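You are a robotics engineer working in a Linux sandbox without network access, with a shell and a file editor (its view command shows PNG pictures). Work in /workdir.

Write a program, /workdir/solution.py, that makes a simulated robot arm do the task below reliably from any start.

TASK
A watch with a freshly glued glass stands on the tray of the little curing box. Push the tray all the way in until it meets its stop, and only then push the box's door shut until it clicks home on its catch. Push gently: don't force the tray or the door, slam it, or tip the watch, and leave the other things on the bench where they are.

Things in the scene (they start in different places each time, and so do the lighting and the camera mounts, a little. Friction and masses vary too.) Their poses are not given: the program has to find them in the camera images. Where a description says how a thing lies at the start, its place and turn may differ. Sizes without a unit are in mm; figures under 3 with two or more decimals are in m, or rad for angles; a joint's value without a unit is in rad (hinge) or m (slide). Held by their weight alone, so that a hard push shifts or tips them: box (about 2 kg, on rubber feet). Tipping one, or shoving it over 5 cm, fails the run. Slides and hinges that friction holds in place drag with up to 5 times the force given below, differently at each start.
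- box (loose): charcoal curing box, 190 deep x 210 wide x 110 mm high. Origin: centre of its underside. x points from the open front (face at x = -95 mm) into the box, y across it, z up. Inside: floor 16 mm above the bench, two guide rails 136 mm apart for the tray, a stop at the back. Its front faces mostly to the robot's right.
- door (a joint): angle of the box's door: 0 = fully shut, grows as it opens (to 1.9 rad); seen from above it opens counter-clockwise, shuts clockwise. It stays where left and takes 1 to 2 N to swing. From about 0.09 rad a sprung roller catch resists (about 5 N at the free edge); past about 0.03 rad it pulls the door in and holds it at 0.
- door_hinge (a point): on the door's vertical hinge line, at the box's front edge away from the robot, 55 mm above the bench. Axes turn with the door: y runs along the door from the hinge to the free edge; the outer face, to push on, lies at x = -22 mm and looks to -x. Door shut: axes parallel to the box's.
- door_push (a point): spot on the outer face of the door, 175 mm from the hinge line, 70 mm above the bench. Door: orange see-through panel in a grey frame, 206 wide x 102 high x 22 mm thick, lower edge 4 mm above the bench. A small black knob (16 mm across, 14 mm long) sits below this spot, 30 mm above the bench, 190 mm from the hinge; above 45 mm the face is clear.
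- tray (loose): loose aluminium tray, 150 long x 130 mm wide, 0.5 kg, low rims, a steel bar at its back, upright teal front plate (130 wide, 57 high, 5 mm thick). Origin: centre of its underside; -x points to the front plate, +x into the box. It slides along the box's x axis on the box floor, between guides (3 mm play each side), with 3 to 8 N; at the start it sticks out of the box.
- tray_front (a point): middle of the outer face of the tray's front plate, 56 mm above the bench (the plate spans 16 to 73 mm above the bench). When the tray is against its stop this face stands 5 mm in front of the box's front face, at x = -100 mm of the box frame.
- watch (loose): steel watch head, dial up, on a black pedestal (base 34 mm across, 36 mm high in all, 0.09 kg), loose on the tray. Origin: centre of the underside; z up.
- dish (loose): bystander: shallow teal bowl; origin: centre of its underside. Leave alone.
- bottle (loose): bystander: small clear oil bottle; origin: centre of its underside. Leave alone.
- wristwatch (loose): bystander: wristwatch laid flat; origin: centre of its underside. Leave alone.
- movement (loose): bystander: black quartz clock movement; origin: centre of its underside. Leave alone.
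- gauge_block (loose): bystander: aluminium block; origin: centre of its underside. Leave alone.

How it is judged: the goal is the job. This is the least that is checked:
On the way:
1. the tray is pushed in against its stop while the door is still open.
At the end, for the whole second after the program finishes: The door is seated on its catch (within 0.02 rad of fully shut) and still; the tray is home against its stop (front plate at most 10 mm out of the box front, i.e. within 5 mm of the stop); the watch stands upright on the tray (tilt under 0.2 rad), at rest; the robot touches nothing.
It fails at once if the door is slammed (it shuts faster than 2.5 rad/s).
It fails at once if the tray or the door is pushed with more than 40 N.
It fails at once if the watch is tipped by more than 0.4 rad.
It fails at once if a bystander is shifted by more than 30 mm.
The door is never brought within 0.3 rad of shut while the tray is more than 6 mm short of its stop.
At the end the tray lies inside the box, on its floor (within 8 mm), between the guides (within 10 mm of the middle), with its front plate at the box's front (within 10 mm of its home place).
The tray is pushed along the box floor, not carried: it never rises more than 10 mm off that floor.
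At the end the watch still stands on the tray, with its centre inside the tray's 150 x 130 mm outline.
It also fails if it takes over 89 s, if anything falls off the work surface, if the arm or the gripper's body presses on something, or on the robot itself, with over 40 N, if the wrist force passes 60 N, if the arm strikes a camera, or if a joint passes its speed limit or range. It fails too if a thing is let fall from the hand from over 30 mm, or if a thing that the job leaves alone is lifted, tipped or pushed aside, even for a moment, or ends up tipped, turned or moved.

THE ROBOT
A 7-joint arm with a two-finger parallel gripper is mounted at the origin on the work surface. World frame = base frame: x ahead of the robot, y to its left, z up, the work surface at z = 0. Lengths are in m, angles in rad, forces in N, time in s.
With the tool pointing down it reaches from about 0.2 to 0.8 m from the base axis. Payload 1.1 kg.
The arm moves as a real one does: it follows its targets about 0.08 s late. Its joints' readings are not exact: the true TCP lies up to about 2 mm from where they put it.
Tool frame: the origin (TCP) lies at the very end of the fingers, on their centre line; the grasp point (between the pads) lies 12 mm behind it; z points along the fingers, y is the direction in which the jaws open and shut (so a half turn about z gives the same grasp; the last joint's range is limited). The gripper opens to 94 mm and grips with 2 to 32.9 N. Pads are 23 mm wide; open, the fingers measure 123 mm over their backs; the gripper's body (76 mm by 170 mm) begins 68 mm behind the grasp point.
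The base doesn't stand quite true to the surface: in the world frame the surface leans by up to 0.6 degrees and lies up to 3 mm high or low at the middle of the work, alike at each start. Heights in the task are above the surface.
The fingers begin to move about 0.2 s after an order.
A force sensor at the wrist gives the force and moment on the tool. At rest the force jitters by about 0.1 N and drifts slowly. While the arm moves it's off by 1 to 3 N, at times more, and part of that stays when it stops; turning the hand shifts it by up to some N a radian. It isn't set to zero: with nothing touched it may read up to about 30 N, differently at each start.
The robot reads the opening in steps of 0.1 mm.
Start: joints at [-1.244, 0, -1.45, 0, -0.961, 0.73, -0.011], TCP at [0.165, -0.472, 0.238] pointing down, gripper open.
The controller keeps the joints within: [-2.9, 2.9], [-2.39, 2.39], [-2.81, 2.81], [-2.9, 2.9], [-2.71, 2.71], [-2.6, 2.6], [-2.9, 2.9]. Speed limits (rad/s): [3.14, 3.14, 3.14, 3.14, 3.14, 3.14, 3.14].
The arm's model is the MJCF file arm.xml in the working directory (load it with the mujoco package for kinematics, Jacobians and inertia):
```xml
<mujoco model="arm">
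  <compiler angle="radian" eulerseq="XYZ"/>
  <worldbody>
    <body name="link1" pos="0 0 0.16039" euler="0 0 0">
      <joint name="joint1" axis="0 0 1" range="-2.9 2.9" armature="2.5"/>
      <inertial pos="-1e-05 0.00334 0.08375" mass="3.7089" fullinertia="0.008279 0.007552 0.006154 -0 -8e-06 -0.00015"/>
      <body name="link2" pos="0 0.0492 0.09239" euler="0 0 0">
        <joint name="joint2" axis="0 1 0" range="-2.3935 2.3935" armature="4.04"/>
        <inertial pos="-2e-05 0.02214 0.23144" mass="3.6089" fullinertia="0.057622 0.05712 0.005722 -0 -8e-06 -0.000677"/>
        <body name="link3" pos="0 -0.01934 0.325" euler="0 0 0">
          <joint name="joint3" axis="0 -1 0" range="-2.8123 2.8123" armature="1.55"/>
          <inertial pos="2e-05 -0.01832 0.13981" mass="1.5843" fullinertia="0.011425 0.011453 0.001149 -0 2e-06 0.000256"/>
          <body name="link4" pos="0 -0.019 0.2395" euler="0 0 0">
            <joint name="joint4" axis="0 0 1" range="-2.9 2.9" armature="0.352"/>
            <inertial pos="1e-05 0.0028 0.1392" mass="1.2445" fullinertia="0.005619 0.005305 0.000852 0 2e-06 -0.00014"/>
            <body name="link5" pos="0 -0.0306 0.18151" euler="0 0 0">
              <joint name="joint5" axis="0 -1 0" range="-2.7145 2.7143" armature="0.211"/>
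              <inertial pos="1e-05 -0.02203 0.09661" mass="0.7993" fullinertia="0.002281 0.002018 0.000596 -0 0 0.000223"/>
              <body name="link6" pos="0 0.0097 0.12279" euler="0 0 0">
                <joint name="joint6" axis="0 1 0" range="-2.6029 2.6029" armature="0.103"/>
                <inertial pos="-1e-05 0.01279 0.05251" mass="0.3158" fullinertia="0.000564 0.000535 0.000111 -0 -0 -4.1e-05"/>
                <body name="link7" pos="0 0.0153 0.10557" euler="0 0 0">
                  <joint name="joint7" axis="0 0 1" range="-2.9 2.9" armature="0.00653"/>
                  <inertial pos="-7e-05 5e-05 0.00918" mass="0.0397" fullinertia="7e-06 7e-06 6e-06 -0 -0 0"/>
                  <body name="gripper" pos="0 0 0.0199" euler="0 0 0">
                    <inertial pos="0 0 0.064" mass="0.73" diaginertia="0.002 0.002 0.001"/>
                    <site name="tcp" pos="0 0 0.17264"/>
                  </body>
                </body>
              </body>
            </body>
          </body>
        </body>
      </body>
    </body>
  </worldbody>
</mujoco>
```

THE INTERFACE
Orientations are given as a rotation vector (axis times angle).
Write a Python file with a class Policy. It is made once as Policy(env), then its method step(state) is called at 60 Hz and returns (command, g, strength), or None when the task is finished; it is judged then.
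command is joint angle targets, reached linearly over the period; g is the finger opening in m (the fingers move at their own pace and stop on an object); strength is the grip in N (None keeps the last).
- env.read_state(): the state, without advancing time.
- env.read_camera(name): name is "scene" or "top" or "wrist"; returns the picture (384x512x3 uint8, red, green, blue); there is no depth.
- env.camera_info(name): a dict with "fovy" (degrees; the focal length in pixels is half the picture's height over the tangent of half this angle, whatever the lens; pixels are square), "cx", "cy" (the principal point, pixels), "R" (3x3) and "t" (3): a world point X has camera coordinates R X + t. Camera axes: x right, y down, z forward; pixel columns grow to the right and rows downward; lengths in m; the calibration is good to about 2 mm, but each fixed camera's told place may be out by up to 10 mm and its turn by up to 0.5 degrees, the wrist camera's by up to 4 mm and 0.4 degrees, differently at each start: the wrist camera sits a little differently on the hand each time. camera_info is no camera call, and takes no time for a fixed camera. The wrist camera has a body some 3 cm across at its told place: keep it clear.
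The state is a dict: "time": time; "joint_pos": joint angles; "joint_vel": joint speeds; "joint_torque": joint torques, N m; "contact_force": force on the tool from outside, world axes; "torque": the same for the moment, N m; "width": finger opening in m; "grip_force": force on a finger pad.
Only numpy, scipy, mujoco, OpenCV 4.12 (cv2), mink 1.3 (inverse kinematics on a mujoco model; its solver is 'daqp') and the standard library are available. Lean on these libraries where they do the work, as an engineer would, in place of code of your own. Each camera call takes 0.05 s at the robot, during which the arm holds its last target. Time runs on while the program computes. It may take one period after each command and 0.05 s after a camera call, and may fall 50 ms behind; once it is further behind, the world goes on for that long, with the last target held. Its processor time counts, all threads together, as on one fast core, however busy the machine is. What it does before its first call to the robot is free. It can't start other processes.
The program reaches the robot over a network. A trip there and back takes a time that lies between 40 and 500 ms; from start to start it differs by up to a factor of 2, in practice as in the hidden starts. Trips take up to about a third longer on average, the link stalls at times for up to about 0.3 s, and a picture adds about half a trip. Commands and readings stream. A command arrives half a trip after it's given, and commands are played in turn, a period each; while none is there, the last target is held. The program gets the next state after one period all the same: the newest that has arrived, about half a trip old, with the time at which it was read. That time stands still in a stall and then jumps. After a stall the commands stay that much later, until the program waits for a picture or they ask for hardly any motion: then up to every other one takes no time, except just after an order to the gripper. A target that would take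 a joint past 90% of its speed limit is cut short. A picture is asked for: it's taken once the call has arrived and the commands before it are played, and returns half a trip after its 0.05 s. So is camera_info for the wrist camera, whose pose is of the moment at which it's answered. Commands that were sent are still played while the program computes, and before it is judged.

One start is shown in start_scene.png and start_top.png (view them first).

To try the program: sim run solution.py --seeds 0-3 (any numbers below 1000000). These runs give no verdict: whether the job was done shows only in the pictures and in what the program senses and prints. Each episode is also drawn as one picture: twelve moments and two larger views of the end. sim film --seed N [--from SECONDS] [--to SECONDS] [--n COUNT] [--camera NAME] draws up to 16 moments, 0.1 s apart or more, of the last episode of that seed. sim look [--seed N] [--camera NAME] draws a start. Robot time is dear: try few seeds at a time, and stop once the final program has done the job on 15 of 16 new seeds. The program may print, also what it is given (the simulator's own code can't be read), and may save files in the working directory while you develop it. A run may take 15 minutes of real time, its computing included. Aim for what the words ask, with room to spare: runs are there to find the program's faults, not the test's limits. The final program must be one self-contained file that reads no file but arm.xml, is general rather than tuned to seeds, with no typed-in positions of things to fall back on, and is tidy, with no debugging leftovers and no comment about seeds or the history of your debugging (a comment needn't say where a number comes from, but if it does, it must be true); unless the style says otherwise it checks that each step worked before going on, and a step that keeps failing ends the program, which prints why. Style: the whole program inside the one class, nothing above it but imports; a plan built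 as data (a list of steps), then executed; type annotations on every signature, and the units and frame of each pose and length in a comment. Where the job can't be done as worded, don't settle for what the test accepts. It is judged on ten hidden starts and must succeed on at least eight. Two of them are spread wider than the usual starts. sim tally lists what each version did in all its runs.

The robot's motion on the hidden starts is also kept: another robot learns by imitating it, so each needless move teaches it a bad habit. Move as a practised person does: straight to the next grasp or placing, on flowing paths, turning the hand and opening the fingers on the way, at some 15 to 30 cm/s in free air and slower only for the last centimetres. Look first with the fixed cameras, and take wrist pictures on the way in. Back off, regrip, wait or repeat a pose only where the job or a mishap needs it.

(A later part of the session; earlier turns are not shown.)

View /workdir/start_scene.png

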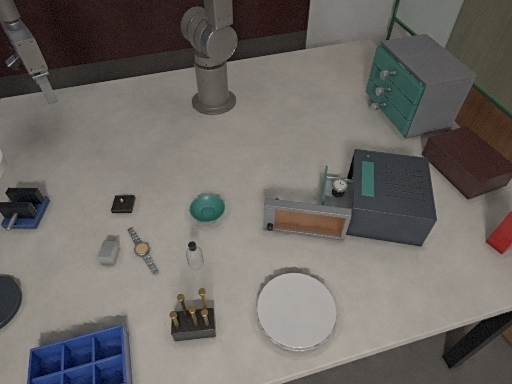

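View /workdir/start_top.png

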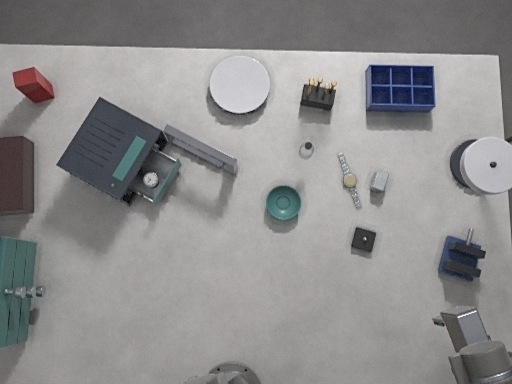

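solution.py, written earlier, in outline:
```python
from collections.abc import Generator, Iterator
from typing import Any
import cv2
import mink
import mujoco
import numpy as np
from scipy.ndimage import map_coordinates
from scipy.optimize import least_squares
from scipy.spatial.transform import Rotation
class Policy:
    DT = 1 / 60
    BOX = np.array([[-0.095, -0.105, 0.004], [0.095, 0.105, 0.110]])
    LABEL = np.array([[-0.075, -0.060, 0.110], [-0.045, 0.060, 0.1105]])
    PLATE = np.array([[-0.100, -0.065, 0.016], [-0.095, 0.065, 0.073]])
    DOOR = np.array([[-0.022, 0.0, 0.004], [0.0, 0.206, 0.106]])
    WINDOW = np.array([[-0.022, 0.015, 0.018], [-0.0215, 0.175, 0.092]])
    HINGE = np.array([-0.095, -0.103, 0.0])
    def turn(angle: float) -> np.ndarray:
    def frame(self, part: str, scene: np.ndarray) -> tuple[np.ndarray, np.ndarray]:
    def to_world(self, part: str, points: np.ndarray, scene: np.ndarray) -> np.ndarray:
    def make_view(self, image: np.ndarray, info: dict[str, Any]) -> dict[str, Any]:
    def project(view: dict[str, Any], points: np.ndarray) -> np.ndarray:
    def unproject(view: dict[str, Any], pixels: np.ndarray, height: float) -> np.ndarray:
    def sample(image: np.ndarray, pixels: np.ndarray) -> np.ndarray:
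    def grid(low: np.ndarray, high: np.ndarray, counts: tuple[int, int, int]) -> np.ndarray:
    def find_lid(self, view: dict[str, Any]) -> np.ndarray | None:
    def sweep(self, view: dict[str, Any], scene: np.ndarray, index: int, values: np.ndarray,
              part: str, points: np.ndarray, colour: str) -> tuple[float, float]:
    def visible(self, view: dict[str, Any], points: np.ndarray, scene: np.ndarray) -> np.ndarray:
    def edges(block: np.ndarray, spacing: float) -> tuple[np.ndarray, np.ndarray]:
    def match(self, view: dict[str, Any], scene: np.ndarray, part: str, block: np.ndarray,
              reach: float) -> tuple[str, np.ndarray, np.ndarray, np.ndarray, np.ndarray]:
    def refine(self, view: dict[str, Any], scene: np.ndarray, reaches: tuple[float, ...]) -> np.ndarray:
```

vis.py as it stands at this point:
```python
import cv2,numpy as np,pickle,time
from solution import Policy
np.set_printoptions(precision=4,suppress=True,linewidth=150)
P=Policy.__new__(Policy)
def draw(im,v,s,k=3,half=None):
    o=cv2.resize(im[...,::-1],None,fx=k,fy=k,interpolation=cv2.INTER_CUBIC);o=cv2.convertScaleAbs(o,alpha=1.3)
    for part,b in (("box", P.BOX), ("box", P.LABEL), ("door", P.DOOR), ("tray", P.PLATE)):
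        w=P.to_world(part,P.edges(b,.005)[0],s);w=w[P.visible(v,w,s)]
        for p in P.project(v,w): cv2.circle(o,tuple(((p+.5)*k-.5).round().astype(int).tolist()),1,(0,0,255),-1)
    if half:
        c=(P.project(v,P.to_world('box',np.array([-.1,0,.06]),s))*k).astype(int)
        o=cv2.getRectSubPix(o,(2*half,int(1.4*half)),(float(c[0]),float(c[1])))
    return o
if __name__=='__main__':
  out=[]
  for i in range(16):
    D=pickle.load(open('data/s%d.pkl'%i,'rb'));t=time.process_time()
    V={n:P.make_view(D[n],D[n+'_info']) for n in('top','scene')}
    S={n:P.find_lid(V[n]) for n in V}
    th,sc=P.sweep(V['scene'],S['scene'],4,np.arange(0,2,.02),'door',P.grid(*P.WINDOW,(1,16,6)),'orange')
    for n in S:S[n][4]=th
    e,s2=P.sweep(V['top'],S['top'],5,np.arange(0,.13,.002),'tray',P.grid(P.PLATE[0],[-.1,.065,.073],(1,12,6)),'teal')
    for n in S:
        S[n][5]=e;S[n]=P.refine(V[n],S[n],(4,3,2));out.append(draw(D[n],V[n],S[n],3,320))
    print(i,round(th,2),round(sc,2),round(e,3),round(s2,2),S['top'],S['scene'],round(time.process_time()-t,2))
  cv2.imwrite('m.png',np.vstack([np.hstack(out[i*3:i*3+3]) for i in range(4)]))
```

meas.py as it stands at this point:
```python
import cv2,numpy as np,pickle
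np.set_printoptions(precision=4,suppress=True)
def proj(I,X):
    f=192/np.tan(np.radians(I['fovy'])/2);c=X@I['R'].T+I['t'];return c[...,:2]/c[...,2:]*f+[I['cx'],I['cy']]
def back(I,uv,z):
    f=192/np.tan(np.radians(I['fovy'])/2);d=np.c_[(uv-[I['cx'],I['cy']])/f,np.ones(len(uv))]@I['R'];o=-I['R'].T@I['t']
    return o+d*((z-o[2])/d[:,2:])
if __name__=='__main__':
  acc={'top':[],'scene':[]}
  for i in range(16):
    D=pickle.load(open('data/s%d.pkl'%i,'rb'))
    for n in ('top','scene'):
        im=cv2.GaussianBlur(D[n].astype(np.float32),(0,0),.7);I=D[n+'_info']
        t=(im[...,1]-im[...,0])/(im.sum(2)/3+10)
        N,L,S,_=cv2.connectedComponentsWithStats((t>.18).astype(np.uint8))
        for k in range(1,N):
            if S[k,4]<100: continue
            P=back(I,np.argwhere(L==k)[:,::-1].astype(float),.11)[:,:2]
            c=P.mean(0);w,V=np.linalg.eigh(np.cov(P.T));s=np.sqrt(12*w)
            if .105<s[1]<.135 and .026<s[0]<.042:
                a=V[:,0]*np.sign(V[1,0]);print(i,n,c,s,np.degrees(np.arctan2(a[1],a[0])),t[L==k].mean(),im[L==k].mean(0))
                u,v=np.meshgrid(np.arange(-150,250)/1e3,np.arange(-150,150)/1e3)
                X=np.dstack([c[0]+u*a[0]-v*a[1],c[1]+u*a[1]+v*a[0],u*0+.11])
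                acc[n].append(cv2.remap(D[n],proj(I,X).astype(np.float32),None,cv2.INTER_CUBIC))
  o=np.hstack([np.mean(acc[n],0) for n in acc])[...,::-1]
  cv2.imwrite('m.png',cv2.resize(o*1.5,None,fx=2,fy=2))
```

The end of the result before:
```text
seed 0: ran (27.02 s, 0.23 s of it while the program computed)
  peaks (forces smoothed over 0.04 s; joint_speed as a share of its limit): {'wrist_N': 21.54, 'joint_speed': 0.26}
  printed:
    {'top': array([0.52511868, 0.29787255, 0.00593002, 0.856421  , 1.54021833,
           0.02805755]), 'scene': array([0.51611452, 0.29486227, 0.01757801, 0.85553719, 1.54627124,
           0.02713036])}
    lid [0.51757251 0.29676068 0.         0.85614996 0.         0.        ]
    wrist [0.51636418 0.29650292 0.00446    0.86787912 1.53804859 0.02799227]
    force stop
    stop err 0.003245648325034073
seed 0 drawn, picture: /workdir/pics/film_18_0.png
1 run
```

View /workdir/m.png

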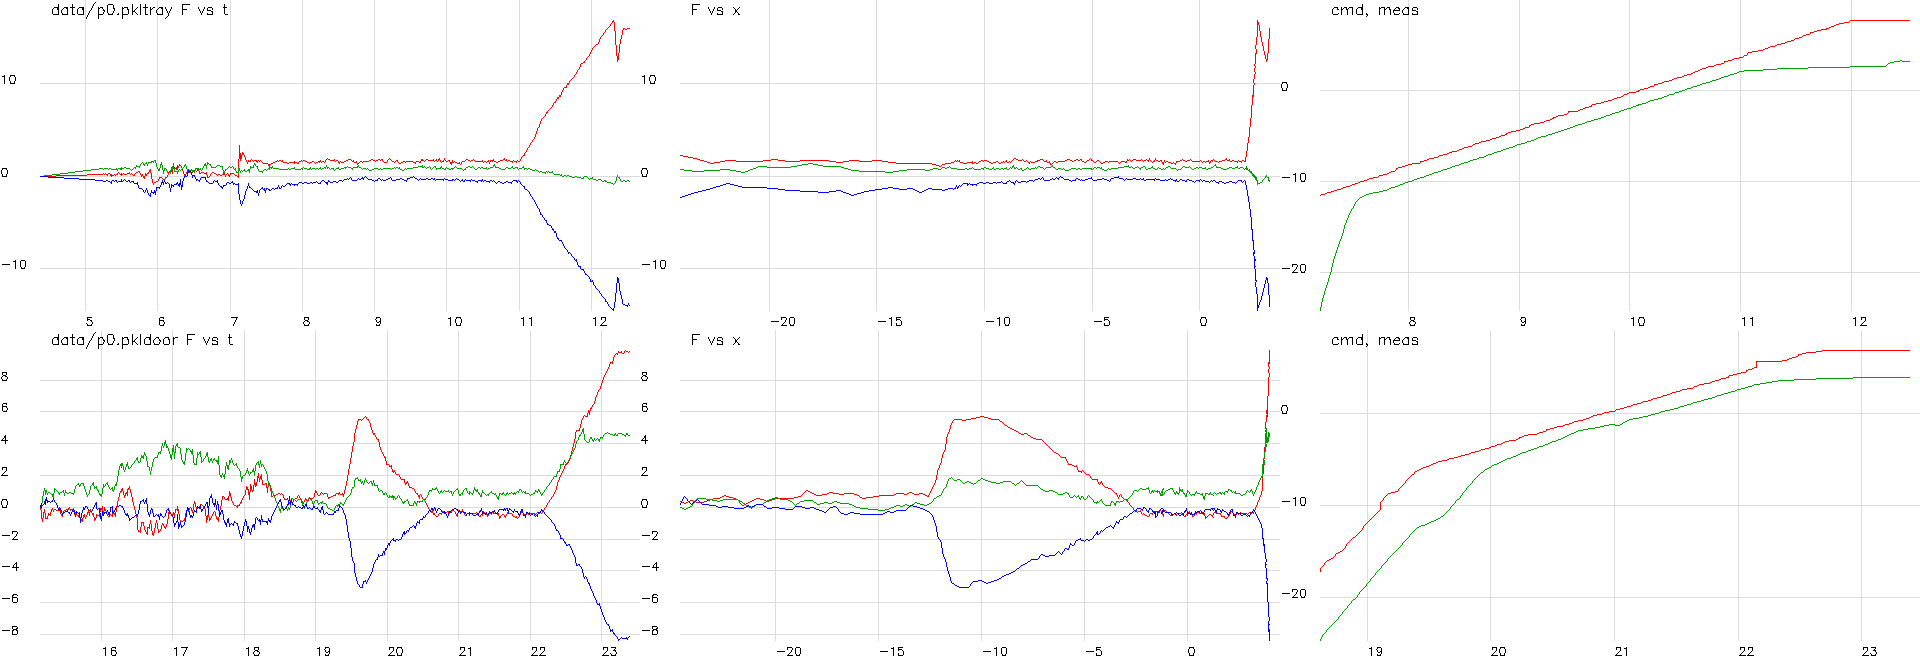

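```bash
cd /workdir; sed -i 's/from solution import/from percep import/' vis.py; python -c "
from vis import *
D=pickle.load(open('data/p0.pkl','rb'))
o=[]
for k in ('wrist','end'):
  v=P.make_view(D[k],D[k+'_info']);s=D['fit'].copy()
  if k=='end': s[4:]=0;s=P.refine(v,s,(8,4,2));print(s)
  o.append(draw(D[k],v,s,3)[:800])
cv2.imwrite('m.png',np.vstack(o))
"
```

View /workdir/m.png

View /workdir/pics/film_18_0.png

```text
[ 0.5161  0.2963  0.0045  0.8606 -0.0003  0.    ]
```

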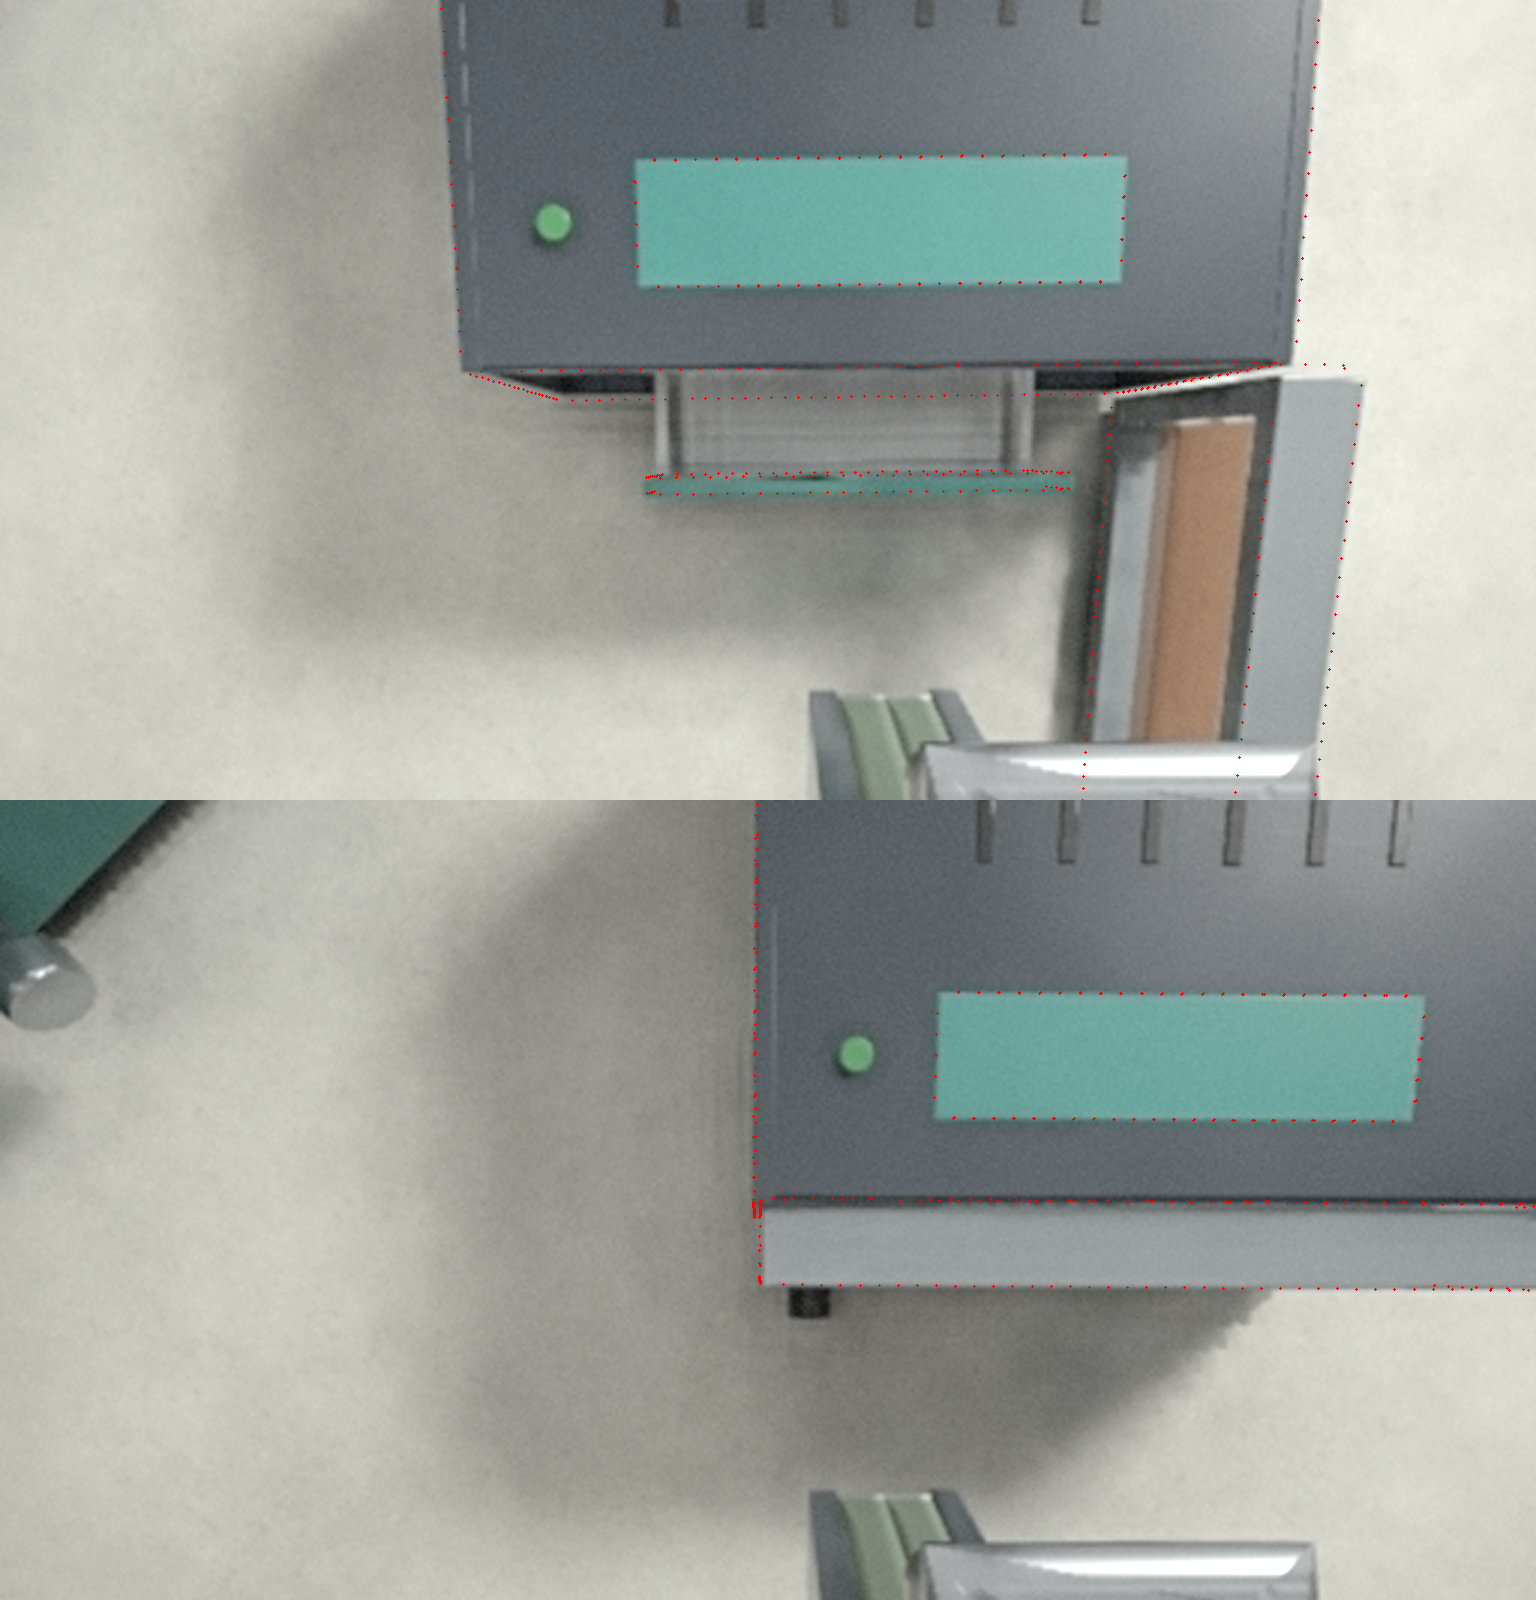

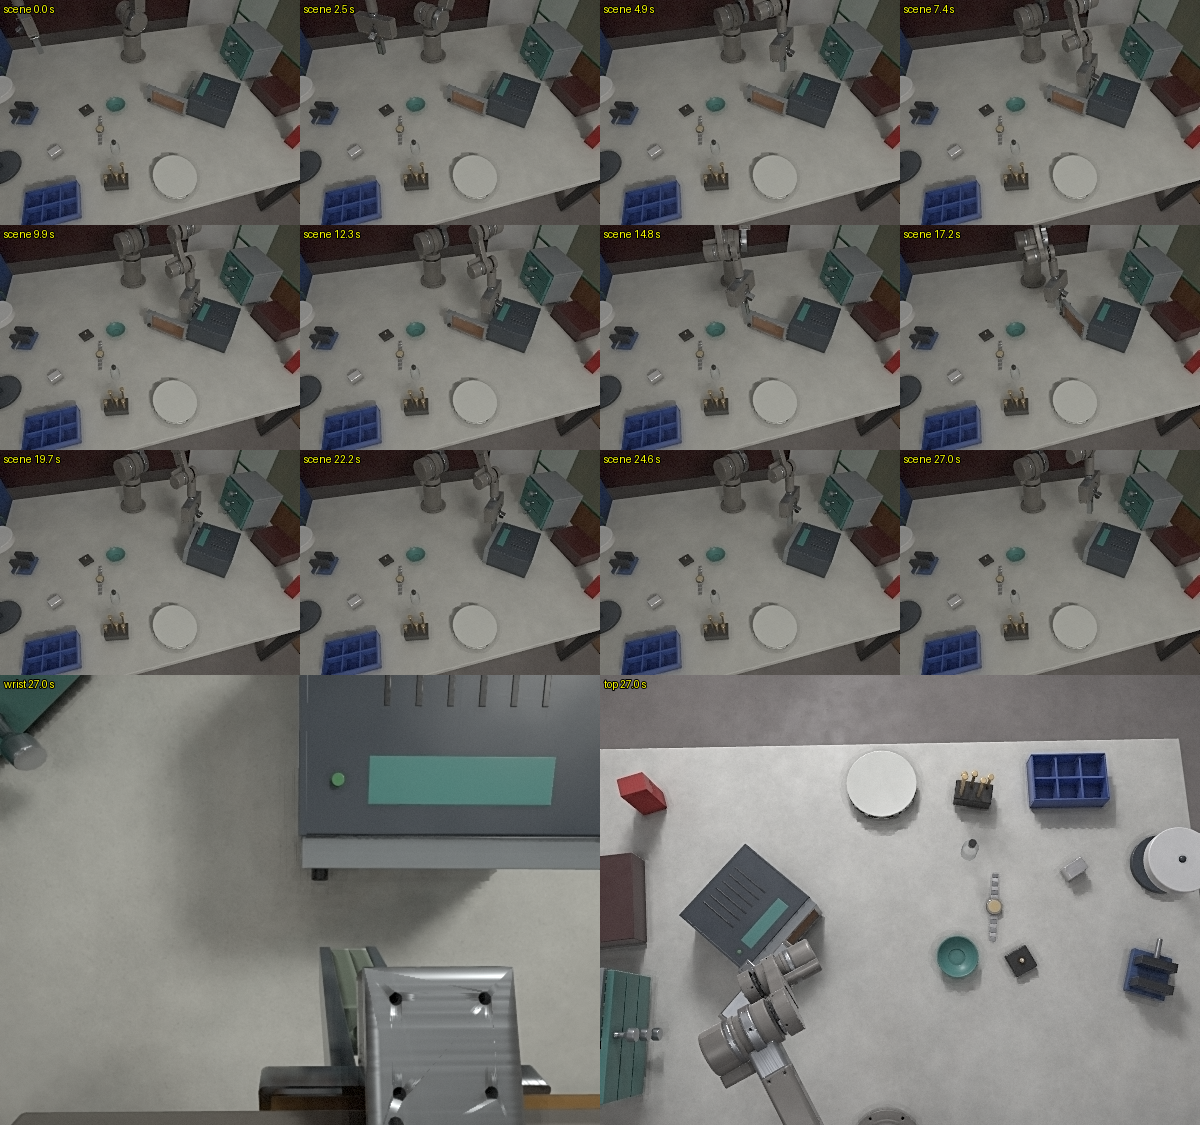

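```bash
cd /workdir; cat > solution.py <<'E'
from collections.abc import Generator, Iterator
from typing import Any, NamedTuple

import cv2
import mink
import mujoco
import numpy as np
from scipy.ndimage import map_coordinates
from scipy.optimize import least_squares
from scipy.spatial.transform import Rotation


class Policy:
    """Pushes the curing box's tray to its stop, then its door shut, with the closed fingers.

    Units: m, rad, s, N; picture coordinates in pixels. Frames (z up, z = 0 on the bench):
      world  the robot's base frame;
      box    origin under the box's centre, x into the box;
      tray   the box frame drawn out with the tray (the two agree when the tray is home);
      door   origin on the hinge line, y toward the free edge, x as the box's when shut.
    A `scene` is [box x, y, z, yaw (world), door angle, distance of the tray from its stop].
    A hand `pose` is [nose x, y, z, heading, lean] in the world. The nose is the middle of the
    fingertips' leading edge; the lean puts it ahead of the rest of the fingers.
    """

    class Fault(Exception):
        """A step did not have the result it should have."""

    class Waypoint(NamedTuple):
        frame: str                          # "box", "tray" or "door"
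        point: tuple[float, float, float]   # m, in that frame
        speed: float | None                 # m/s on the way there; None: creep
        swing: float | None = None          # rad: get there by swinging the door to this angle

    class Step(NamedTuple):
        name: str
        actions: list[tuple]                # (method, *arguments), run in turn
        recovery: list[tuple]               # the same, run before another attempt

    class View(NamedTuple):
        rotation: np.ndarray                # world axes to camera axes
        eye: np.ndarray                     # m, world
        focal: float                        # pixels
        centre: np.ndarray                  # pixels
        rgb: np.ndarray                     # white-balanced picture
        teal: np.ndarray                    # colourfulness, 0 for grey
        orange: np.ndarray

    YAW, ANGLE, OUT = 3, 4, 5               # places in a scene

    # Blocks as [lowest corner, highest corner], m. LABEL, WINDOW and HINGE are measured in pictures.
    BOX = np.array([[-0.095, -0.105, 0.004], [0.095, 0.105, 0.110]])        # box frame
    LABEL = np.array([[-0.075, -0.060, 0.110], [-0.045, 0.060, 0.1105]])    # box frame: teal patch on the lid
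    PLATE = np.array([[-0.100, -0.065, 0.016], [-0.095, 0.065, 0.073]])     # tray frame: front plate
    DOOR = np.array([[-0.022, 0.002, 0.004], [0.0, 0.208, 0.106]])          # door frame
    WINDOW = np.array([[-0.022, 0.015, 0.018], [-0.022, 0.175, 0.092]])     # door frame: orange panel
    HINGE = np.array([-0.0955, -0.105, 0.0])                                # m, box frame

    DT = 1 / 60                 # s, control period
    NOSE = 0.0115               # m, from the TCP to the nose, along the tool's -x
    HALF_FINGERS = 0.013        # m, half the closed fingers' thickness, along the tool's y
    LEAN = np.radians(10)       # rad, keeps the upper fingers off the box and the hand above the door
    GRIP = 15.0                 # N, holds the fingers together
    ELBOW_LIMIT = -0.6          # rad, joint 3: the hand leans out rather than the arm locking straight
    BLEND = 0.7                 # s over which a path's corners and changes of speed are smoothed
    RELEASE = 0.02              # m to draw straight back from whatever was pushed
    OVERRUN = 0.0018            # m that a creeping command may advance before a stop is felt
    FORCE_LIMIT = 24.0          # N against the motion that ends any push
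    ATTEMPTS = 3

    def __init__(self, env: Any) -> None:
        self.env = env
        self.model = mujoco.MjModel.from_xml_path("arm.xml")
        self.model.joint("joint3").range[1] = self.ELBOW_LIMIT
        self.measured = mujoco.MjData(self.model)
        self.arm = mink.Configuration(self.model)
        self.hand_task = mink.FrameTask("tcp", "site", position_cost=1.0, orientation_cost=0.1)
        self.posture_task = mink.PostureTask(self.model, cost=0.002 * np.array([0, 1, 1, 1, 1, 1, 0]))
        top_speeds = {self.model.joint(i).name: 1.0 for i in range(self.model.njnt)}     # rad/s per IK pass
        self.limits = [mink.ConfigurationLimit(self.model), mink.VelocityLimit(self.model, top_speeds)]

        self.state = env.read_state()
        self.arm.update(self.state["joint_pos"])
        self.posture_task.set_target(self.state["joint_pos"])
        axes, nose = self.hand()
        self.pose = np.array([*nose, np.arctan2(-axes[1, 0], -axes[0, 0]), 0.0])         # last commanded
        info = env.camera_info("wrist")
        # The wrist camera's place (m, from the nose) and turn, both in tool axes.
        self.wrist_eye = (-np.transpose(info["R"]) @ info["t"] - nose) @ axes
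        self.wrist_rotation = info["R"] @ axes
        self.wrist_info = info

        self.scene = np.zeros(6)
        self.depth_error = 0.0                          # m along box x: tray stop as felt less as seen
        self.force_zero = self.state["contact_force"]   # N, world: reading with nothing touched
        self.lag = 0.6                                  # s from a command to its reading; measured in glides
        self.pushing: np.ndarray | None = None          # world direction of a push not yet drawn back from
        self.commands = self.execute(self.make_plan())

    def step(self, state: dict[str, Any]) -> tuple[np.ndarray, float, float] | None:
        self.state = state
        joints = next(self.commands, None)
        return None if joints is None else (joints, 0.0, self.GRIP)

    # ------------------------------------------------------------------ plan

    def make_plan(self) -> list[Step]:
        """The job as a list of steps. Waypoints are placed in the world only when they are used."""
        way = self.Waypoint
        plate, face = self.PLATE[0, 0], self.DOOR[0, 0]     # m: x of the pushed faces, tray and door frame
        spot = (face, 0.187, 0.072)                         # m, door frame: on the door's rim, above the knob
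        above_tray = way("tray", (plate - 0.028, 0.005, 0.185), 0.27)
        above_door = way("box", (-0.160, 0.040, 0.160), 0.20)
        tray_route = [
            way("tray", (plate - 0.022, 0.0, 0.054), 0.18),
            way("box", (plate - 0.006, 0.0, 0.054), 0.045),
            way("box", (plate + 0.014, 0.0, 0.054), None),
        ]
        door_route = [
            way("door", (0.035, spot[1], 0.140), 0.24),
            way("door", (face - 0.028, spot[1], 0.140), 0.20),
            way("door", (face - 0.028, spot[1], spot[2]), 0.16),
            way("door", spot, 0.06),
            way("door", spot, 0.14, swing=0.13),
            way("door", spot, 0.02, swing=0.025),
            way("door", spot, None, swing=-0.055),
        ]
        view_tray = [(self.glide, [above_tray]), (self.inspect, False)]
        view_door = [(self.glide, [above_door]), (self.inspect, True)]
        return [
            self.Step("find the box", [(self.survey,)], []),
            self.Step("look at the tray from close by", view_tray, []),
            self.Step("push the tray to its stop", [(self.push_tray, tray_route)], view_tray),
            self.Step("push the door shut", [(self.push_door, door_route), *view_door, (self.check_shut,)], view_door),
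        ]

    def execute(self, plan: list[Step]) -> Iterator[np.ndarray]:
        """Runs the plan, giving joint targets (rad); gives up on a step that keeps failing."""
        for step in plan:
            for attempt in range(self.ATTEMPTS):
                try:
                    for action, *arguments in (step.recovery if attempt else []) + step.actions:
                        yield from action(*arguments) or ()
                    break
                except self.Fault as fault:
                    print(f"{step.name}, attempt {attempt + 1}: {fault}")
            else:
                print(f"Giving up: could not {step.name}.")
                if self.pushing is not None:
                    yield from self.glide([])
                return
        print("Done: the tray is home and the door is shut.")

    # --------------------------------------------------------------- actions

    def survey(self) -> None:
        """Finds the box, the door's angle and the tray with the two fixed cameras."""
        views = [self.make_view(self.env.read_camera(name), self.env.camera_info(name)) for name in ("top", "scene")]
        lids = [self.find_lid(view) for view in views]
        found = [lid for lid in lids if lid is not None]
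        if not found:
            raise self.Fault("neither fixed camera shows the box's lid")
        top_lid, scene_lid = found[0], found[-1]
        angle = self.find_window(views[1], scene_lid)
        top_lid[self.ANGLE] = angle
        out = self.find_plate(views[0], top_lid)
        fits = np.array([self.refine(view, np.array([*lid[:4], angle, out]), (4.0, 2.0))
                         for view, lid in zip(views, lids) if lid is not None])
        fits[:, self.YAW] = np.unwrap(fits[:, self.YAW])
        self.scene = fits.mean(axis=0)
        self.scene[self.ANGLE] = np.median([angle, *fits[:, self.ANGLE]])

    def inspect(self, door_moved: bool) -> None:
        """Corrects the scene from one wrist picture, and zeroes the force while the hand is at rest."""
        picture = self.env.read_camera("wrist")
        self.state = self.env.read_state()
        self.force_zero = self.state["contact_force"]
        axes, nose = self.hand()
        rotation = self.wrist_rotation @ axes.T
        view = self.make_view(picture, {**self.wrist_info, "R": rotation, "t": -rotation @ (nose + axes @ self.wrist_eye)})
        rows = int(self.project(view, nose)[1]) - 8         # the hand fills the picture below its nose
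        view = view._replace(rgb=view.rgb[:rows], teal=view.teal[:rows])
        scene = self.centre_on_label(view, self.scene)
        if door_moved:
            scene[self.ANGLE] = self.find_door_top(view, scene)
        else:
            scene[self.OUT] = self.find_plate(view, scene)
        self.scene = self.refine(view, scene, (6.0, 3.0))

    def glide(self, route: list[Waypoint]) -> Iterator[np.ndarray]:
        """Moves through free air, timing on the way how late the arm's readings are."""
        path = self.make_path(route)
        delays = []
        for i, pose in enumerate(path):
            delays.append(i - np.linalg.norm(path[:, :3] - self.hand()[1], axis=1).argmin())
            yield self.solve(pose)
        if len(path) * self.DT > 2.0:
            self.lag = max(np.median(delays), 1) * self.DT

    def push_tray(self, route: list[Waypoint]) -> Iterator[np.ndarray]:
        """Pushes until the tray's stop is felt, and checks that this is where the stop should be."""
        error = yield from self.push(route, self.PLATE[0, 0], zone=0.010, rise=6.0)
        if error < -0.006:
            raise self.Fault(f"the tray stuck {-1000 * error:.0f} mm short of its stop")
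        self.depth_error = error
        self.scene[self.OUT] = 0.0

    def push_door(self, route: list[Waypoint]) -> Iterator[np.ndarray]:
        """Swings the door over its catch until it is felt to be seated."""
        yield from self.push(route, self.HINGE[0] + self.DOOR[0, 0], zone=0.006, rise=4.0)

    def check_shut(self) -> None:
        if self.scene[self.ANGLE] > 0.015:
            raise self.Fault(f"the door still stands {self.scene[self.ANGLE]:.3f} rad open")

    def push(self, route: list[Waypoint], stop: float, zone: float, rise: float) -> Generator[np.ndarray, None, float]:
        """Follows the route until it meets a stop; returns how far past `stop` that is (m).

        `stop` is the expected x of the nose (m, box frame). Within `zone` (m) of it, a stop is a
        force that stays `rise` (N) above the lowest felt there, whatever the drag.
        """
        path = self.make_path(route)
        late = round(self.lag / self.DT)
        directions = np.gradient(path[:, :3], axis=0)
        directions /= np.linalg.norm(directions, axis=1, keepdims=True) + 1e-12
        axes, origin = self.frame("box", self.scene)
        felt: list[float] = []
        for i in range(len(path) + 2 * late):
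            self.pushing = directions[np.clip(i - late, 0, len(path) - 1)]
            resistance = (self.force_zero - self.state["contact_force"]) @ self.pushing
            past = (self.hand()[1] - origin) @ axes[:, 0] - stop - self.depth_error
            if past > -zone and self.pushing @ axes[:, 0] > 0.9:
                felt.append(resistance)
                if min(felt[-3:]) - min(felt) > rise:
                    return past
            if resistance > self.FORCE_LIMIT:
                raise self.Fault(f"blocked with {resistance:.0f} N, {-1000 * past:.0f} mm before the stop")
            yield self.solve(path[min(i, len(path) - 1)])
        raise self.Fault("no stop was felt")

    # ---------------------------------------------------------------- motion

    def hand(self) -> tuple[np.ndarray, np.ndarray]:
        """The tool's axes and the nose's place (m, world) by the latest joint readings."""
        self.measured.qpos[:] = self.state["joint_pos"]
        mujoco.mj_kinematics(self.model, self.measured)
        tcp = self.measured.site("tcp")
        axes = tcp.xmat.reshape(3, 3).copy()
        return axes, tcp.xpos - self.NOSE * axes[:, 0]

    def solve(self, pose: np.ndarray) -> np.ndarray:
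        """Joint targets (rad) for the next hand pose. The wrist camera is on the leading side."""
        axes = Rotation.from_euler("ZY", [pose[3], np.pi - pose[4]]).as_matrix()
        tcp = pose[:3] + self.NOSE * axes[:, 0]
        self.hand_task.set_target(mink.SE3.from_rotation_and_translation(mink.SO3.from_matrix(axes), tcp))
        for _ in range(2):
            velocity = mink.solve_ik(self.arm, [self.hand_task, self.posture_task], self.DT, "daqp",
                                     damping=1e-4, limits=self.limits)
            self.arm.integrate_inplace(velocity, self.DT)
        self.pose = pose
        return self.arm.q

    def make_path(self, route: list[Waypoint]) -> np.ndarray:
        """One hand pose per period along the route, with rounded corners, from rest to rest."""
        poses, speeds = [self.pose], []
        if self.pushing is not None:
            poses.append(self.pose - self.RELEASE * np.array([*self.pushing, 0.0, 0.0]))
            speeds.append(0.1)
            self.pushing = None
        scene = self.scene.copy()
        box_axes = self.turn(scene[self.YAW])
        heading = np.unwrap([self.pose[3], scene[self.YAW]])[1]
        creep = min(self.OVERRUN / self.lag, 0.008)         # m/s
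        for waypoint in route:
            # The hand stays square to the box, so it meets an open door with a corner of the nose.
            offset = box_axes @ [self.depth_error, -self.HALF_FINGERS * (waypoint.frame == "door"), 0.0]
            start = scene[self.ANGLE]
            for angle in [start] if waypoint.swing is None else np.linspace(start, min(waypoint.swing, start), 25)[1:]:
                scene[self.ANGLE] = angle
                poses.append([*(self.to_world(waypoint.frame, np.array(waypoint.point), scene) + offset), heading, self.LEAN])
                speeds.append(waypoint.speed or creep)
        corners = np.array(poses)
        arrivals = np.r_[0.0, np.cumsum(np.linalg.norm(np.diff(corners[:, :3], axis=0), axis=1) / speeds)]
        times = np.arange(-self.BLEND + 2 * self.DT, arrivals[-1] + self.BLEND - 2 * self.DT, self.DT)
        window = np.hanning(round(self.BLEND / self.DT))
        return np.column_stack([np.convolve(np.interp(times, arrivals, column), window / window.sum(), "valid")
                                for column in corners.T])

    # -------------------------------------------------------------- geometry

    @staticmethod
    def turn(angle: float) -> np.ndarray:
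        """Rotation by `angle` (rad) about the vertical."""
        cos, sin = np.cos(angle), np.sin(angle)
        return np.array([[cos, -sin, 0.0], [sin, cos, 0.0], [0.0, 0.0, 1.0]])

    def frame(self, name: str, scene: np.ndarray) -> tuple[np.ndarray, np.ndarray]:
        """Axes and origin (m) in the world of the box, tray or door frame."""
        axes, origin = self.turn(scene[self.YAW]), scene[:3]
        if name == "door":
            return self.turn(scene[self.YAW] + scene[self.ANGLE]), origin + axes @ self.HINGE
        if name == "tray":
            return axes, origin - scene[self.OUT] * axes[:, 0]
        return axes, origin

    def to_world(self, name: str, points: np.ndarray, scene: np.ndarray) -> np.ndarray:
        """Points (m) of the named frame, in the world."""
        axes, origin = self.frame(name, scene)
        return points @ axes.T + origin

    def varied(self, name: str, points: np.ndarray, scene: np.ndarray, index: int, values: np.ndarray) -> np.ndarray:
        """Points (m) of the named frame in the world, once for each value of one entry of the scene."""
        trials = np.tile(scene, (len(values), 1))
        trials[:, index] = values
        return np.array([self.to_world(name, points, trial) for trial in trials])

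    @staticmethod
    def grid(low: Any, high: Any, counts: tuple[int, int, int]) -> np.ndarray:
        """Centres (m) of the cells of a block, in the frame of its corners."""
        ticks = [a + (b - a) * (np.arange(n) + 0.5) / n for a, b, n in zip(low, high, counts)]
        return np.stack(np.meshgrid(*ticks), axis=-1).reshape(-1, 3)

    @staticmethod
    def edges(block: np.ndarray) -> tuple[np.ndarray, np.ndarray]:
        """Points (m) every 5 mm on a block's edges and the edges' directions, in the block's frame."""
        points, directions = [], []
        for axis in range(3):
            ticks = list(block.T)
            ticks[axis] = np.arange(block[0, axis] + 0.005, block[1, axis] - 0.0025, 0.005)
            points.append(np.stack(np.meshgrid(*ticks), axis=-1).reshape(-1, 3))
            directions.append(np.tile(np.eye(3)[axis], (len(points[-1]), 1)))
        return np.vstack(points), np.vstack(directions)

    def unhidden(self, view: View, points: np.ndarray, scene: np.ndarray) -> np.ndarray:
        """Which points (m, world) have neither box, door nor plate between them and the camera."""
        clear = np.ones(points.shape[:-1], bool)
        for name, block in (("box", self.BOX), ("door", self.DOOR), ("tray", self.PLATE)):
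            axes, origin = self.frame(name, scene)
            start, ray = (points - origin) @ axes, (view.eye - points) @ axes + 1e-12
            near, far = (block[0] + 0.001 - start) / ray, (block[1] - 0.001 - start) / ray
            enter, leave = np.minimum(near, far).max(axis=-1), np.maximum(near, far).min(axis=-1)
            clear &= (enter > leave) | (leave < 0)
        return clear

    # ---------------------------------------------------------------- vision

    def make_view(self, picture: np.ndarray, info: dict[str, Any]) -> View:
        rgb = cv2.GaussianBlur(picture.astype(np.float32), (0, 0), 0.7)
        rgb *= 140.0 / np.percentile(rgb[::4, ::4], 70, axis=(0, 1))
        red, green, blue = rgb.transpose(2, 0, 1)
        brightness = (red + green + blue) / 3 + 10
        rotation = np.asarray(info["R"])
        return self.View(rotation, -rotation.T @ info["t"], len(picture) / 2 / np.tan(np.radians(info["fovy"]) / 2),
                         np.array([info["cx"], info["cy"]]), rgb, (green - red) / brightness, (red - blue) / brightness)

    @staticmethod
    def project(view: View, points: np.ndarray) -> np.ndarray:
        """Pixels of points (m, world)."""
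        seen = (points - view.eye) @ view.rotation.T
        return view.focal * seen[..., :2] / np.maximum(seen[..., 2:], 1e-3) + view.centre

    @staticmethod
    def unproject(view: View, pixels: np.ndarray, height: float) -> np.ndarray:
        """Points (m, world) at the given height (m) that these pixels show."""
        rays = np.c_[(pixels - view.centre) / view.focal, np.ones(len(pixels))] @ view.rotation
        return view.eye + rays * (height - view.eye[2]) / rays[:, 2:]

    @classmethod
    def sample(cls, image: np.ndarray, pixels: np.ndarray) -> np.ndarray:
        """The image's values at these pixels; NaN outside it."""
        if image.ndim == 3:
            return np.stack([cls.sample(channel, pixels) for channel in image.transpose(2, 0, 1)], axis=-1)
        return map_coordinates(image, [pixels[..., 1], pixels[..., 0]], order=1, cval=np.nan)

    def find_lid(self, view: View) -> np.ndarray | None:
        """A scene with the box's pose filled in, from a label-sized teal patch with dark lid behind it."""
        height = self.BOX[1, 2]
        lid = self.grid((-0.035, -0.095, height), (0.085, 0.095, height), (8, 12, 1))    # m, box frame
        best, best_score = None, 0.75
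        for level in (0.12, 0.18, 0.24):
            _, blobs, stats, _ = cv2.connectedComponentsWithStats((view.teal > level).astype(np.uint8))
            for blob in np.flatnonzero(stats[1:, cv2.CC_STAT_AREA] > 100) + 1:
                patch = blobs == blob
                points = self.unproject(view, np.argwhere(patch)[:, ::-1], height)[:, :2]
                centre, sides, degrees = cv2.minAreaRect(points.astype(np.float32))
                misfit = np.abs(np.sort(sides) - np.ptp(self.LABEL, axis=0)[:2]).max()   # m
                if misfit > 0.025:
                    continue
                across = np.radians(degrees if sides[0] < sides[1] else degrees + 90)
                for yaw in (across, across - np.pi):
                    origin = np.array([*centre, 0.0]) - self.turn(yaw)[:, 0] * self.LABEL[:, 0].mean()
                    scene = np.array([*origin, yaw, 0.0, 0.0])
                    pixels = self.project(view, self.to_world("box", lid, scene))
                    dark = self.sample(view.rgb[..., 1], pixels) < np.median(view.rgb[patch, 1])
                    score = np.mean(dark & (self.sample(view.teal, pixels) < level)) - 5 * misfit
                    if score > best_score:
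                        best, best_score = scene, score
        return best

    def centre_on_label(self, view: View, scene: np.ndarray) -> np.ndarray:
        """The scene, shifted by up to 35 mm each way to where this view shows the lid's label."""
        cell, search, rim = 0.001, 35, 10                   # m, cells, cells
        size = np.round(np.ptp(self.LABEL, axis=0)[:2] / cell).astype(int)
        margin = cell * (search + rim) * np.array([1, 1, 0])
        columns, rows = size + 2 * (search + rim)
        points = self.grid(self.LABEL[0] - margin, self.LABEL[1] + margin, (columns, rows, 1))
        teal = np.nan_to_num(self.sample(view.teal, self.project(view, self.to_world("box", points, scene))))
        template = np.pad(np.ones(size[::-1], np.float32), rim)
        _, likeness, _, place = cv2.minMaxLoc(cv2.matchTemplate(teal.reshape(rows, columns), template, cv2.TM_CCOEFF_NORMED))
        if likeness < 0.6:
            raise self.Fault("the wrist camera does not show the box's lid")
        shift = cell * np.array([place[0] - search, place[1] - search, 0])               # m, box frame
        return np.array([*self.to_world("box", shift, scene), *scene[3:]])

    def find_window(self, view: View, scene: np.ndarray) -> float:
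        """The door angle (rad) that puts its panel on the most orange."""
        angles = np.arange(0.3, 1.95, 0.02)
        world = self.varied("door", self.grid(*self.WINDOW, (1, 16, 6)), scene, self.ANGLE, angles)
        scores = np.nan_to_num(self.sample(view.orange, self.project(view, world))).clip(0, 0.5).mean(axis=1)
        if scores.max() < 0.15:
            raise self.Fault("the open door's panel is not seen")
        return angles[scores.argmax()]

    def find_plate(self, view: View, scene: np.ndarray) -> float:
        """The tray's distance from its stop (m) that puts its front plate on the most teal."""
        low, high = self.PLATE
        points = np.vstack([self.grid((low[0], low[1], high[2]), high, (3, 12, 1)),
                            self.grid(low, (low[0], high[1], high[2]), (1, 12, 4))])
        distances = np.arange(0.0, 0.105, 0.001)
        world = self.varied("tray", points, scene, self.OUT, distances)
        scores = np.nan_to_num(self.sample(view.teal, self.project(view, world))).clip(0, 0.3).mean(axis=1)
        if scores.max() < 0.06:
            raise self.Fault("the tray's front plate is not seen")
        return distances[scores.argmax()]

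    def find_door_top(self, view: View, scene: np.ndarray) -> float:
        """The door angle (rad) at which both long edges of the door's top show best."""
        low, high = self.DOOR
        middle = self.grid((0.0, 0.03, high[2]), (0.0, high[1], high[2]), (1, 30, 1))    # m, door frame
        across = np.array([[x + side, 0.0, 0.0] for x in (low[0], high[0]) for side in (-0.002, 0.002)])
        angles = np.arange(0.0, 1.95, 0.01)
        world = self.varied("door", middle + across[:, None], scene, self.ANGLE, angles)
        colours = self.sample(view.rgb, self.project(view, world))
        contrast = np.linalg.norm(colours[:, ::2] - colours[:, 1::2], axis=-1).clip(0, 40)
        scores = (np.nansum(contrast, axis=2) / (np.isfinite(contrast).sum(axis=2) + 1)).min(axis=1)
        return angles[scores.argmax()]

    def match_edges(self, view: View, scene: np.ndarray, name: str, block: np.ndarray,
                    reach: float) -> tuple[np.ndarray, np.ndarray, np.ndarray]:
        """Seeks each visible edge point of a block within `reach` (pixels) of where the scene puts it.

        Returns the points (m, named frame), the pixels found, and the edge normals scaled by confidence.
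        """
        points, directions = self.edges(block)
        world = self.to_world(name, points, scene)
        keep = self.unhidden(view, world, scene)
        points, directions, pixels = points[keep], directions[keep], self.project(view, world[keep])
        tangents = self.project(view, self.to_world(name, points + 0.001 * directions, scene)) - pixels
        tangents /= np.linalg.norm(tangents, axis=1, keepdims=True) + 1e-9
        normals = tangents[:, ::-1] * [1, -1]
        shifts = np.arange(-reach - 1, reach + 1.01, 0.25)
        probes = pixels[:, None] + normals[:, None] * shifts[:, None]
        profiles = np.mean([self.sample(view.rgb, probes + k * tangents[:, None]) for k in (-1, 0, 1)], axis=0)
        slopes = np.linalg.norm(profiles[:, 4:] - profiles[:, :-4], axis=2)
        peaks = np.where((slopes[:, 1:-1] >= slopes[:, :-2]) & (slopes[:, 1:-1] > slopes[:, 2:]), slopes[:, 1:-1], 0.0)
        shifts = shifts[3:-3]
        best = (peaks * np.exp(-0.5 * (shifts / (0.6 * reach)) ** 2)).argmax(axis=1)
        strength = peaks[np.arange(len(best)), best]
        confidence = (strength > 6) * np.sqrt(np.minimum(strength / 25, 1))
        return points, pixels + normals * shifts[best, None], normals * confidence[:, None]

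    def refine(self, view: View, guess: np.ndarray, reaches: tuple[float, ...]) -> np.ndarray:
        """Fits the scene to the picture's edges, once for each search reach (pixels)."""
        spread = np.array([0.02, 0.02, 0.002, 0.1, 0.1, 0.01])      # m and rad: trust in the guess
        blocks = (("box", self.BOX), ("box", self.LABEL), ("door", self.DOOR), ("tray", self.PLATE))

        def residuals(trial: np.ndarray, matches: list[tuple]) -> np.ndarray:
            gaps = [((self.project(view, self.to_world(name, points, trial)) - found) * normals).sum(axis=1)
                    for name, points, found, normals in matches]
            return np.concatenate([*gaps, (trial - guess) / spread])

        scene = guess
        for reach in reaches:
            matches = [(name, *self.match_edges(view, scene, name, block, reach)) for name, block in blocks]
            scene = least_squares(residuals, scene, args=(matches,), x_scale=spread, loss="cauchy",
                                  f_scale=reach / 4, max_nfev=8).x
        return scene
E
cat > offline.py <<'E'
import pickle,time,numpy as np,cv2
from solution import Policy
np.set_printoptions(precision=4,suppress=True,linewidth=170)
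S0=pickle.load(open('data/s0.pkl','rb'))
class Env:
    def __init__(s,D): s.D=D;s.st=S0['state'];s.key='wrist'
    def read_state(s): return s.st
    def camera_info(s,n): return S0['wrist_info'] if n=='wrist' else s.D[n+'_info']
    def read_camera(s,n): return s.D[s.key if n=='wrist' else n]
if __name__=='__main__':
  for i in range(16):
    P=Policy(Env(pickle.load(open('data/s%d.pkl'%i,'rb'))));r=P.refine;L=[]
    P.refine=lambda v,g,k:(L.append((g,r(v,g,k))),L[-1][1])[1]
    t=time.process_time();P.survey();print(i,P.scene,L[0][0][4:],L[0][1][2:],L[1][1][2:],round(time.process_time()-t,2))
  D=pickle.load(open('data/p0.pkl','rb'));e=Env(D);P=Policy(e);P.survey();print(P.scene)
  e.st=D['wrist_state'];t=time.process_time();P.inspect(False);print(P.scene,time.process_time()-t);P.inspect(True);print(P.scene)
  e.st=D['end_state'];e.key='end';P.scene[5]=0;P.inspect(True);print(P.scene)
  for x,y,yaw,th in [(.44,.35,1.23,1.25),(.62,.36,1.47,1.62),(.6,.24,.9,1.6),(.66,.2,1.6,1.8),(.4,.4,.7,1.1),(.4,.2,.7,1.1),(.66,.42,1.6,1.8)]:
    s=Policy(Env(D));s.scene=np.array([x,y,0,yaw,th,.05]);pl=s.make_plan();Q=[];er=0
    for r in (pl[1].actions[0][1],pl[2].actions[0][1],pl[3].actions[0][1]):
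      for p in s.make_path(r):
        Q.append(s.solve(p));s.state={'joint_pos':Q[-1]};er=max(er,np.linalg.norm(s.hand()[1]-p[:3]))
    Q=np.array(Q);print(Q.min(0).round(2),Q.max(0).round(2),(abs(np.diff(Q,axis=0)).max(0)*60).round(2),round(er*1e3,2),abs(np.diff(Q,2,axis=0)).max()*3600)
E
python offline.py
```

```text
0 [0.5309 0.3339 0.0025 1.4741 1.3253 0.049 ] [1.34  0.048] [0.0056 1.4753 1.3054 0.0484] [-0.0005  1.4728  1.3253  0.0496] 0.22
1 [0.5203 0.2974 0.0098 0.8557 1.5353 0.0293] [1.56  0.029] [0.0029 0.8555 1.529  0.0297] [0.0167 0.856  1.5353 0.029 ] 0.21
2 [0.5103 0.3822 0.0071 0.9111 1.4524 0.0369] [1.46  0.036] [0.0095 0.9133 1.4384 0.037 ] [0.0046 0.909  1.4524 0.0368] 0.21
3 [0.4396 0.3504 0.0013 1.2326 1.2367 0.0499] [1.24  0.049] [0.0039 1.2323 1.2367 0.0501] [-0.0013  1.2329  1.2334  0.0496] 0.21
4 [0.5028 0.3626 0.0022 0.9011 1.4468 0.054 ] [1.48  0.052] [-0.007   0.8964  1.4468  0.0541] [0.0114 0.9058 1.4447 0.0539] 0.21
5 [0.6119 0.3452 0.0025 1.0348 1.2197 0.0524] [1.24  0.052] [0.0005 1.0302 1.2135 0.0521] [0.0045 1.0394 1.2197 0.0527] 0.22
6 [0.4966 0.3816 0.0024 1.1007 1.6004 0.0418] [1.62 0.04] [-0.0007  1.1004  1.6004  0.042 ] [0.0055 1.1011 1.5987 0.0416] 0.2
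7 [0.6062 0.2783 0.0022 0.9996 1.2399 0.0283] [1.22  0.028] [-0.0025  1.0043  1.2399  0.0312] [0.0068 0.9949 1.3237 0.0254] 0.23
8 [ 0.5201  0.3305 -0.0009  1.3611  1.54    0.0523] [1.54  0.052] [0.0034 1.3589 1.5537 0.0528] [-0.0052  1.3632  1.5388  0.0517] 0.21
9 [0.5434 0.3156 0.0046 1.359  1.4825 0.0285] [1.5   0.027] [0.0031 1.3569 1.4775 0.0284] [0.006  1.3611 1.4825 0.0286] 0.21
10 [0.5969 0.2443 0.0028 0.9456 1.409  0.0642] [1.4   0.062] [0.0003 0.9438 1.409  0.0642] [0.0053 0.9473 1.4093 0.0641] 0.2
11 [0.6191 0.3019 0.0011 0.8752 1.2562 0.0277] [1.24  0.026] [0.001  0.8732 1.2586 0.0273] [0.0012 0.8772 1.2562 0.028 ] 0.22
12 [0.5466 0.3641 0.0003 0.9617 1.3311 0.0578] [1.32 0.06] [0.0068 0.9624 1.3372 0.0563] [-0.0063  0.961   1.3311  0.0593] 0.23
13 [0.6105 0.3599 0.0079 1.0195 1.2262 0.0253] [1.24  0.027] [0.0136 1.0205 1.2259 0.0237] [0.0023 1.0185 1.2262 0.0268] 0.21
14 [0.4828 0.3772 0.0042 1.4153 1.4612 0.0443] [1.48  0.043] [0.0016 1.4151 1.4612 0.0452] [0.0069 1.4155 1.4612 0.0433] 0.22
15 [0.5471 0.3448 0.0045 0.8799 1.4384 0.0627] [1.46  0.065] [0.0072 0.8825 1.4261 0.0622] [0.0018 0.8773 1.4384 0.0632] 0.21
[0.5204 0.2974 0.0097 0.8561 1.5337 0.0292]
[0.5165 0.2966 0.004  0.8651 1.5124 0.0283] 0.05247196499999962
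[0.5164 0.2966 0.004  0.8659 1.5112 0.0282]
[ 0.5161  0.2963  0.0041  0.8661 -0.0046  0.    ]
[-1.24 -0.7  -2.16  0.   -1.23  0.31 -1.36] [ 0.55 -0.   -1.45  0.18 -0.81  0.73 -0.01] [0.81 0.62 0.56 0.09 0.27 0.24 0.59] 0.02 2.4195906676192758
[-1.24 -0.37 -1.81  0.   -1.07  0.51 -1.52] [ 0.32  0.83 -0.75  0.18 -0.59  0.97 -0.01] [0.61 0.61 0.78 0.1  0.27 0.44 0.61] 0.03 3.2477548835985193
[-1.24 -0.47 -1.98  0.   -1.1   0.35 -1.24] [ 0.3   0.19 -1.45  0.17 -0.74  0.73 -0.01] [0.66 0.5  0.48 0.1  0.21 0.23 0.45] 0.01 2.097178142052858
[-1.24 -0.19 -1.67  0.   -1.01  0.59 -1.82] [ 0.05  1.09 -0.6   0.18  0.23  1.69 -0.01] [0.53 0.7  0.92 0.1  2.   1.9  0.74] 6.53 137.4192989497867
[-1.24 -0.98 -2.39 -0.06 -1.4   0.2  -0.31] [ 1.   -0.   -1.45  0.03 -0.81  0.73  0.32] [1.37 0.83 0.62 0.13 0.51 0.26 0.75] 0.03 2.7521885388941403
[-1.24 -1.05 -2.46  0.   -1.46  0.15 -1.23] [ 0.54 -0.   -1.45  0.17 -0.96  0.73 -0.01] [1.12 0.82 0.64 0.14 0.67 0.31 1.07] 0.03 2.9839717256480047
[-1.24 -0.34 -1.78  0.   -1.06  0.57 -1.53] [ 0.37  1.1  -0.6   0.18  0.23  1.64 -0.01] [0.62 0.71 0.77 0.09 2.   1.89 0.6 ] 6.12 139.3549066057999
```

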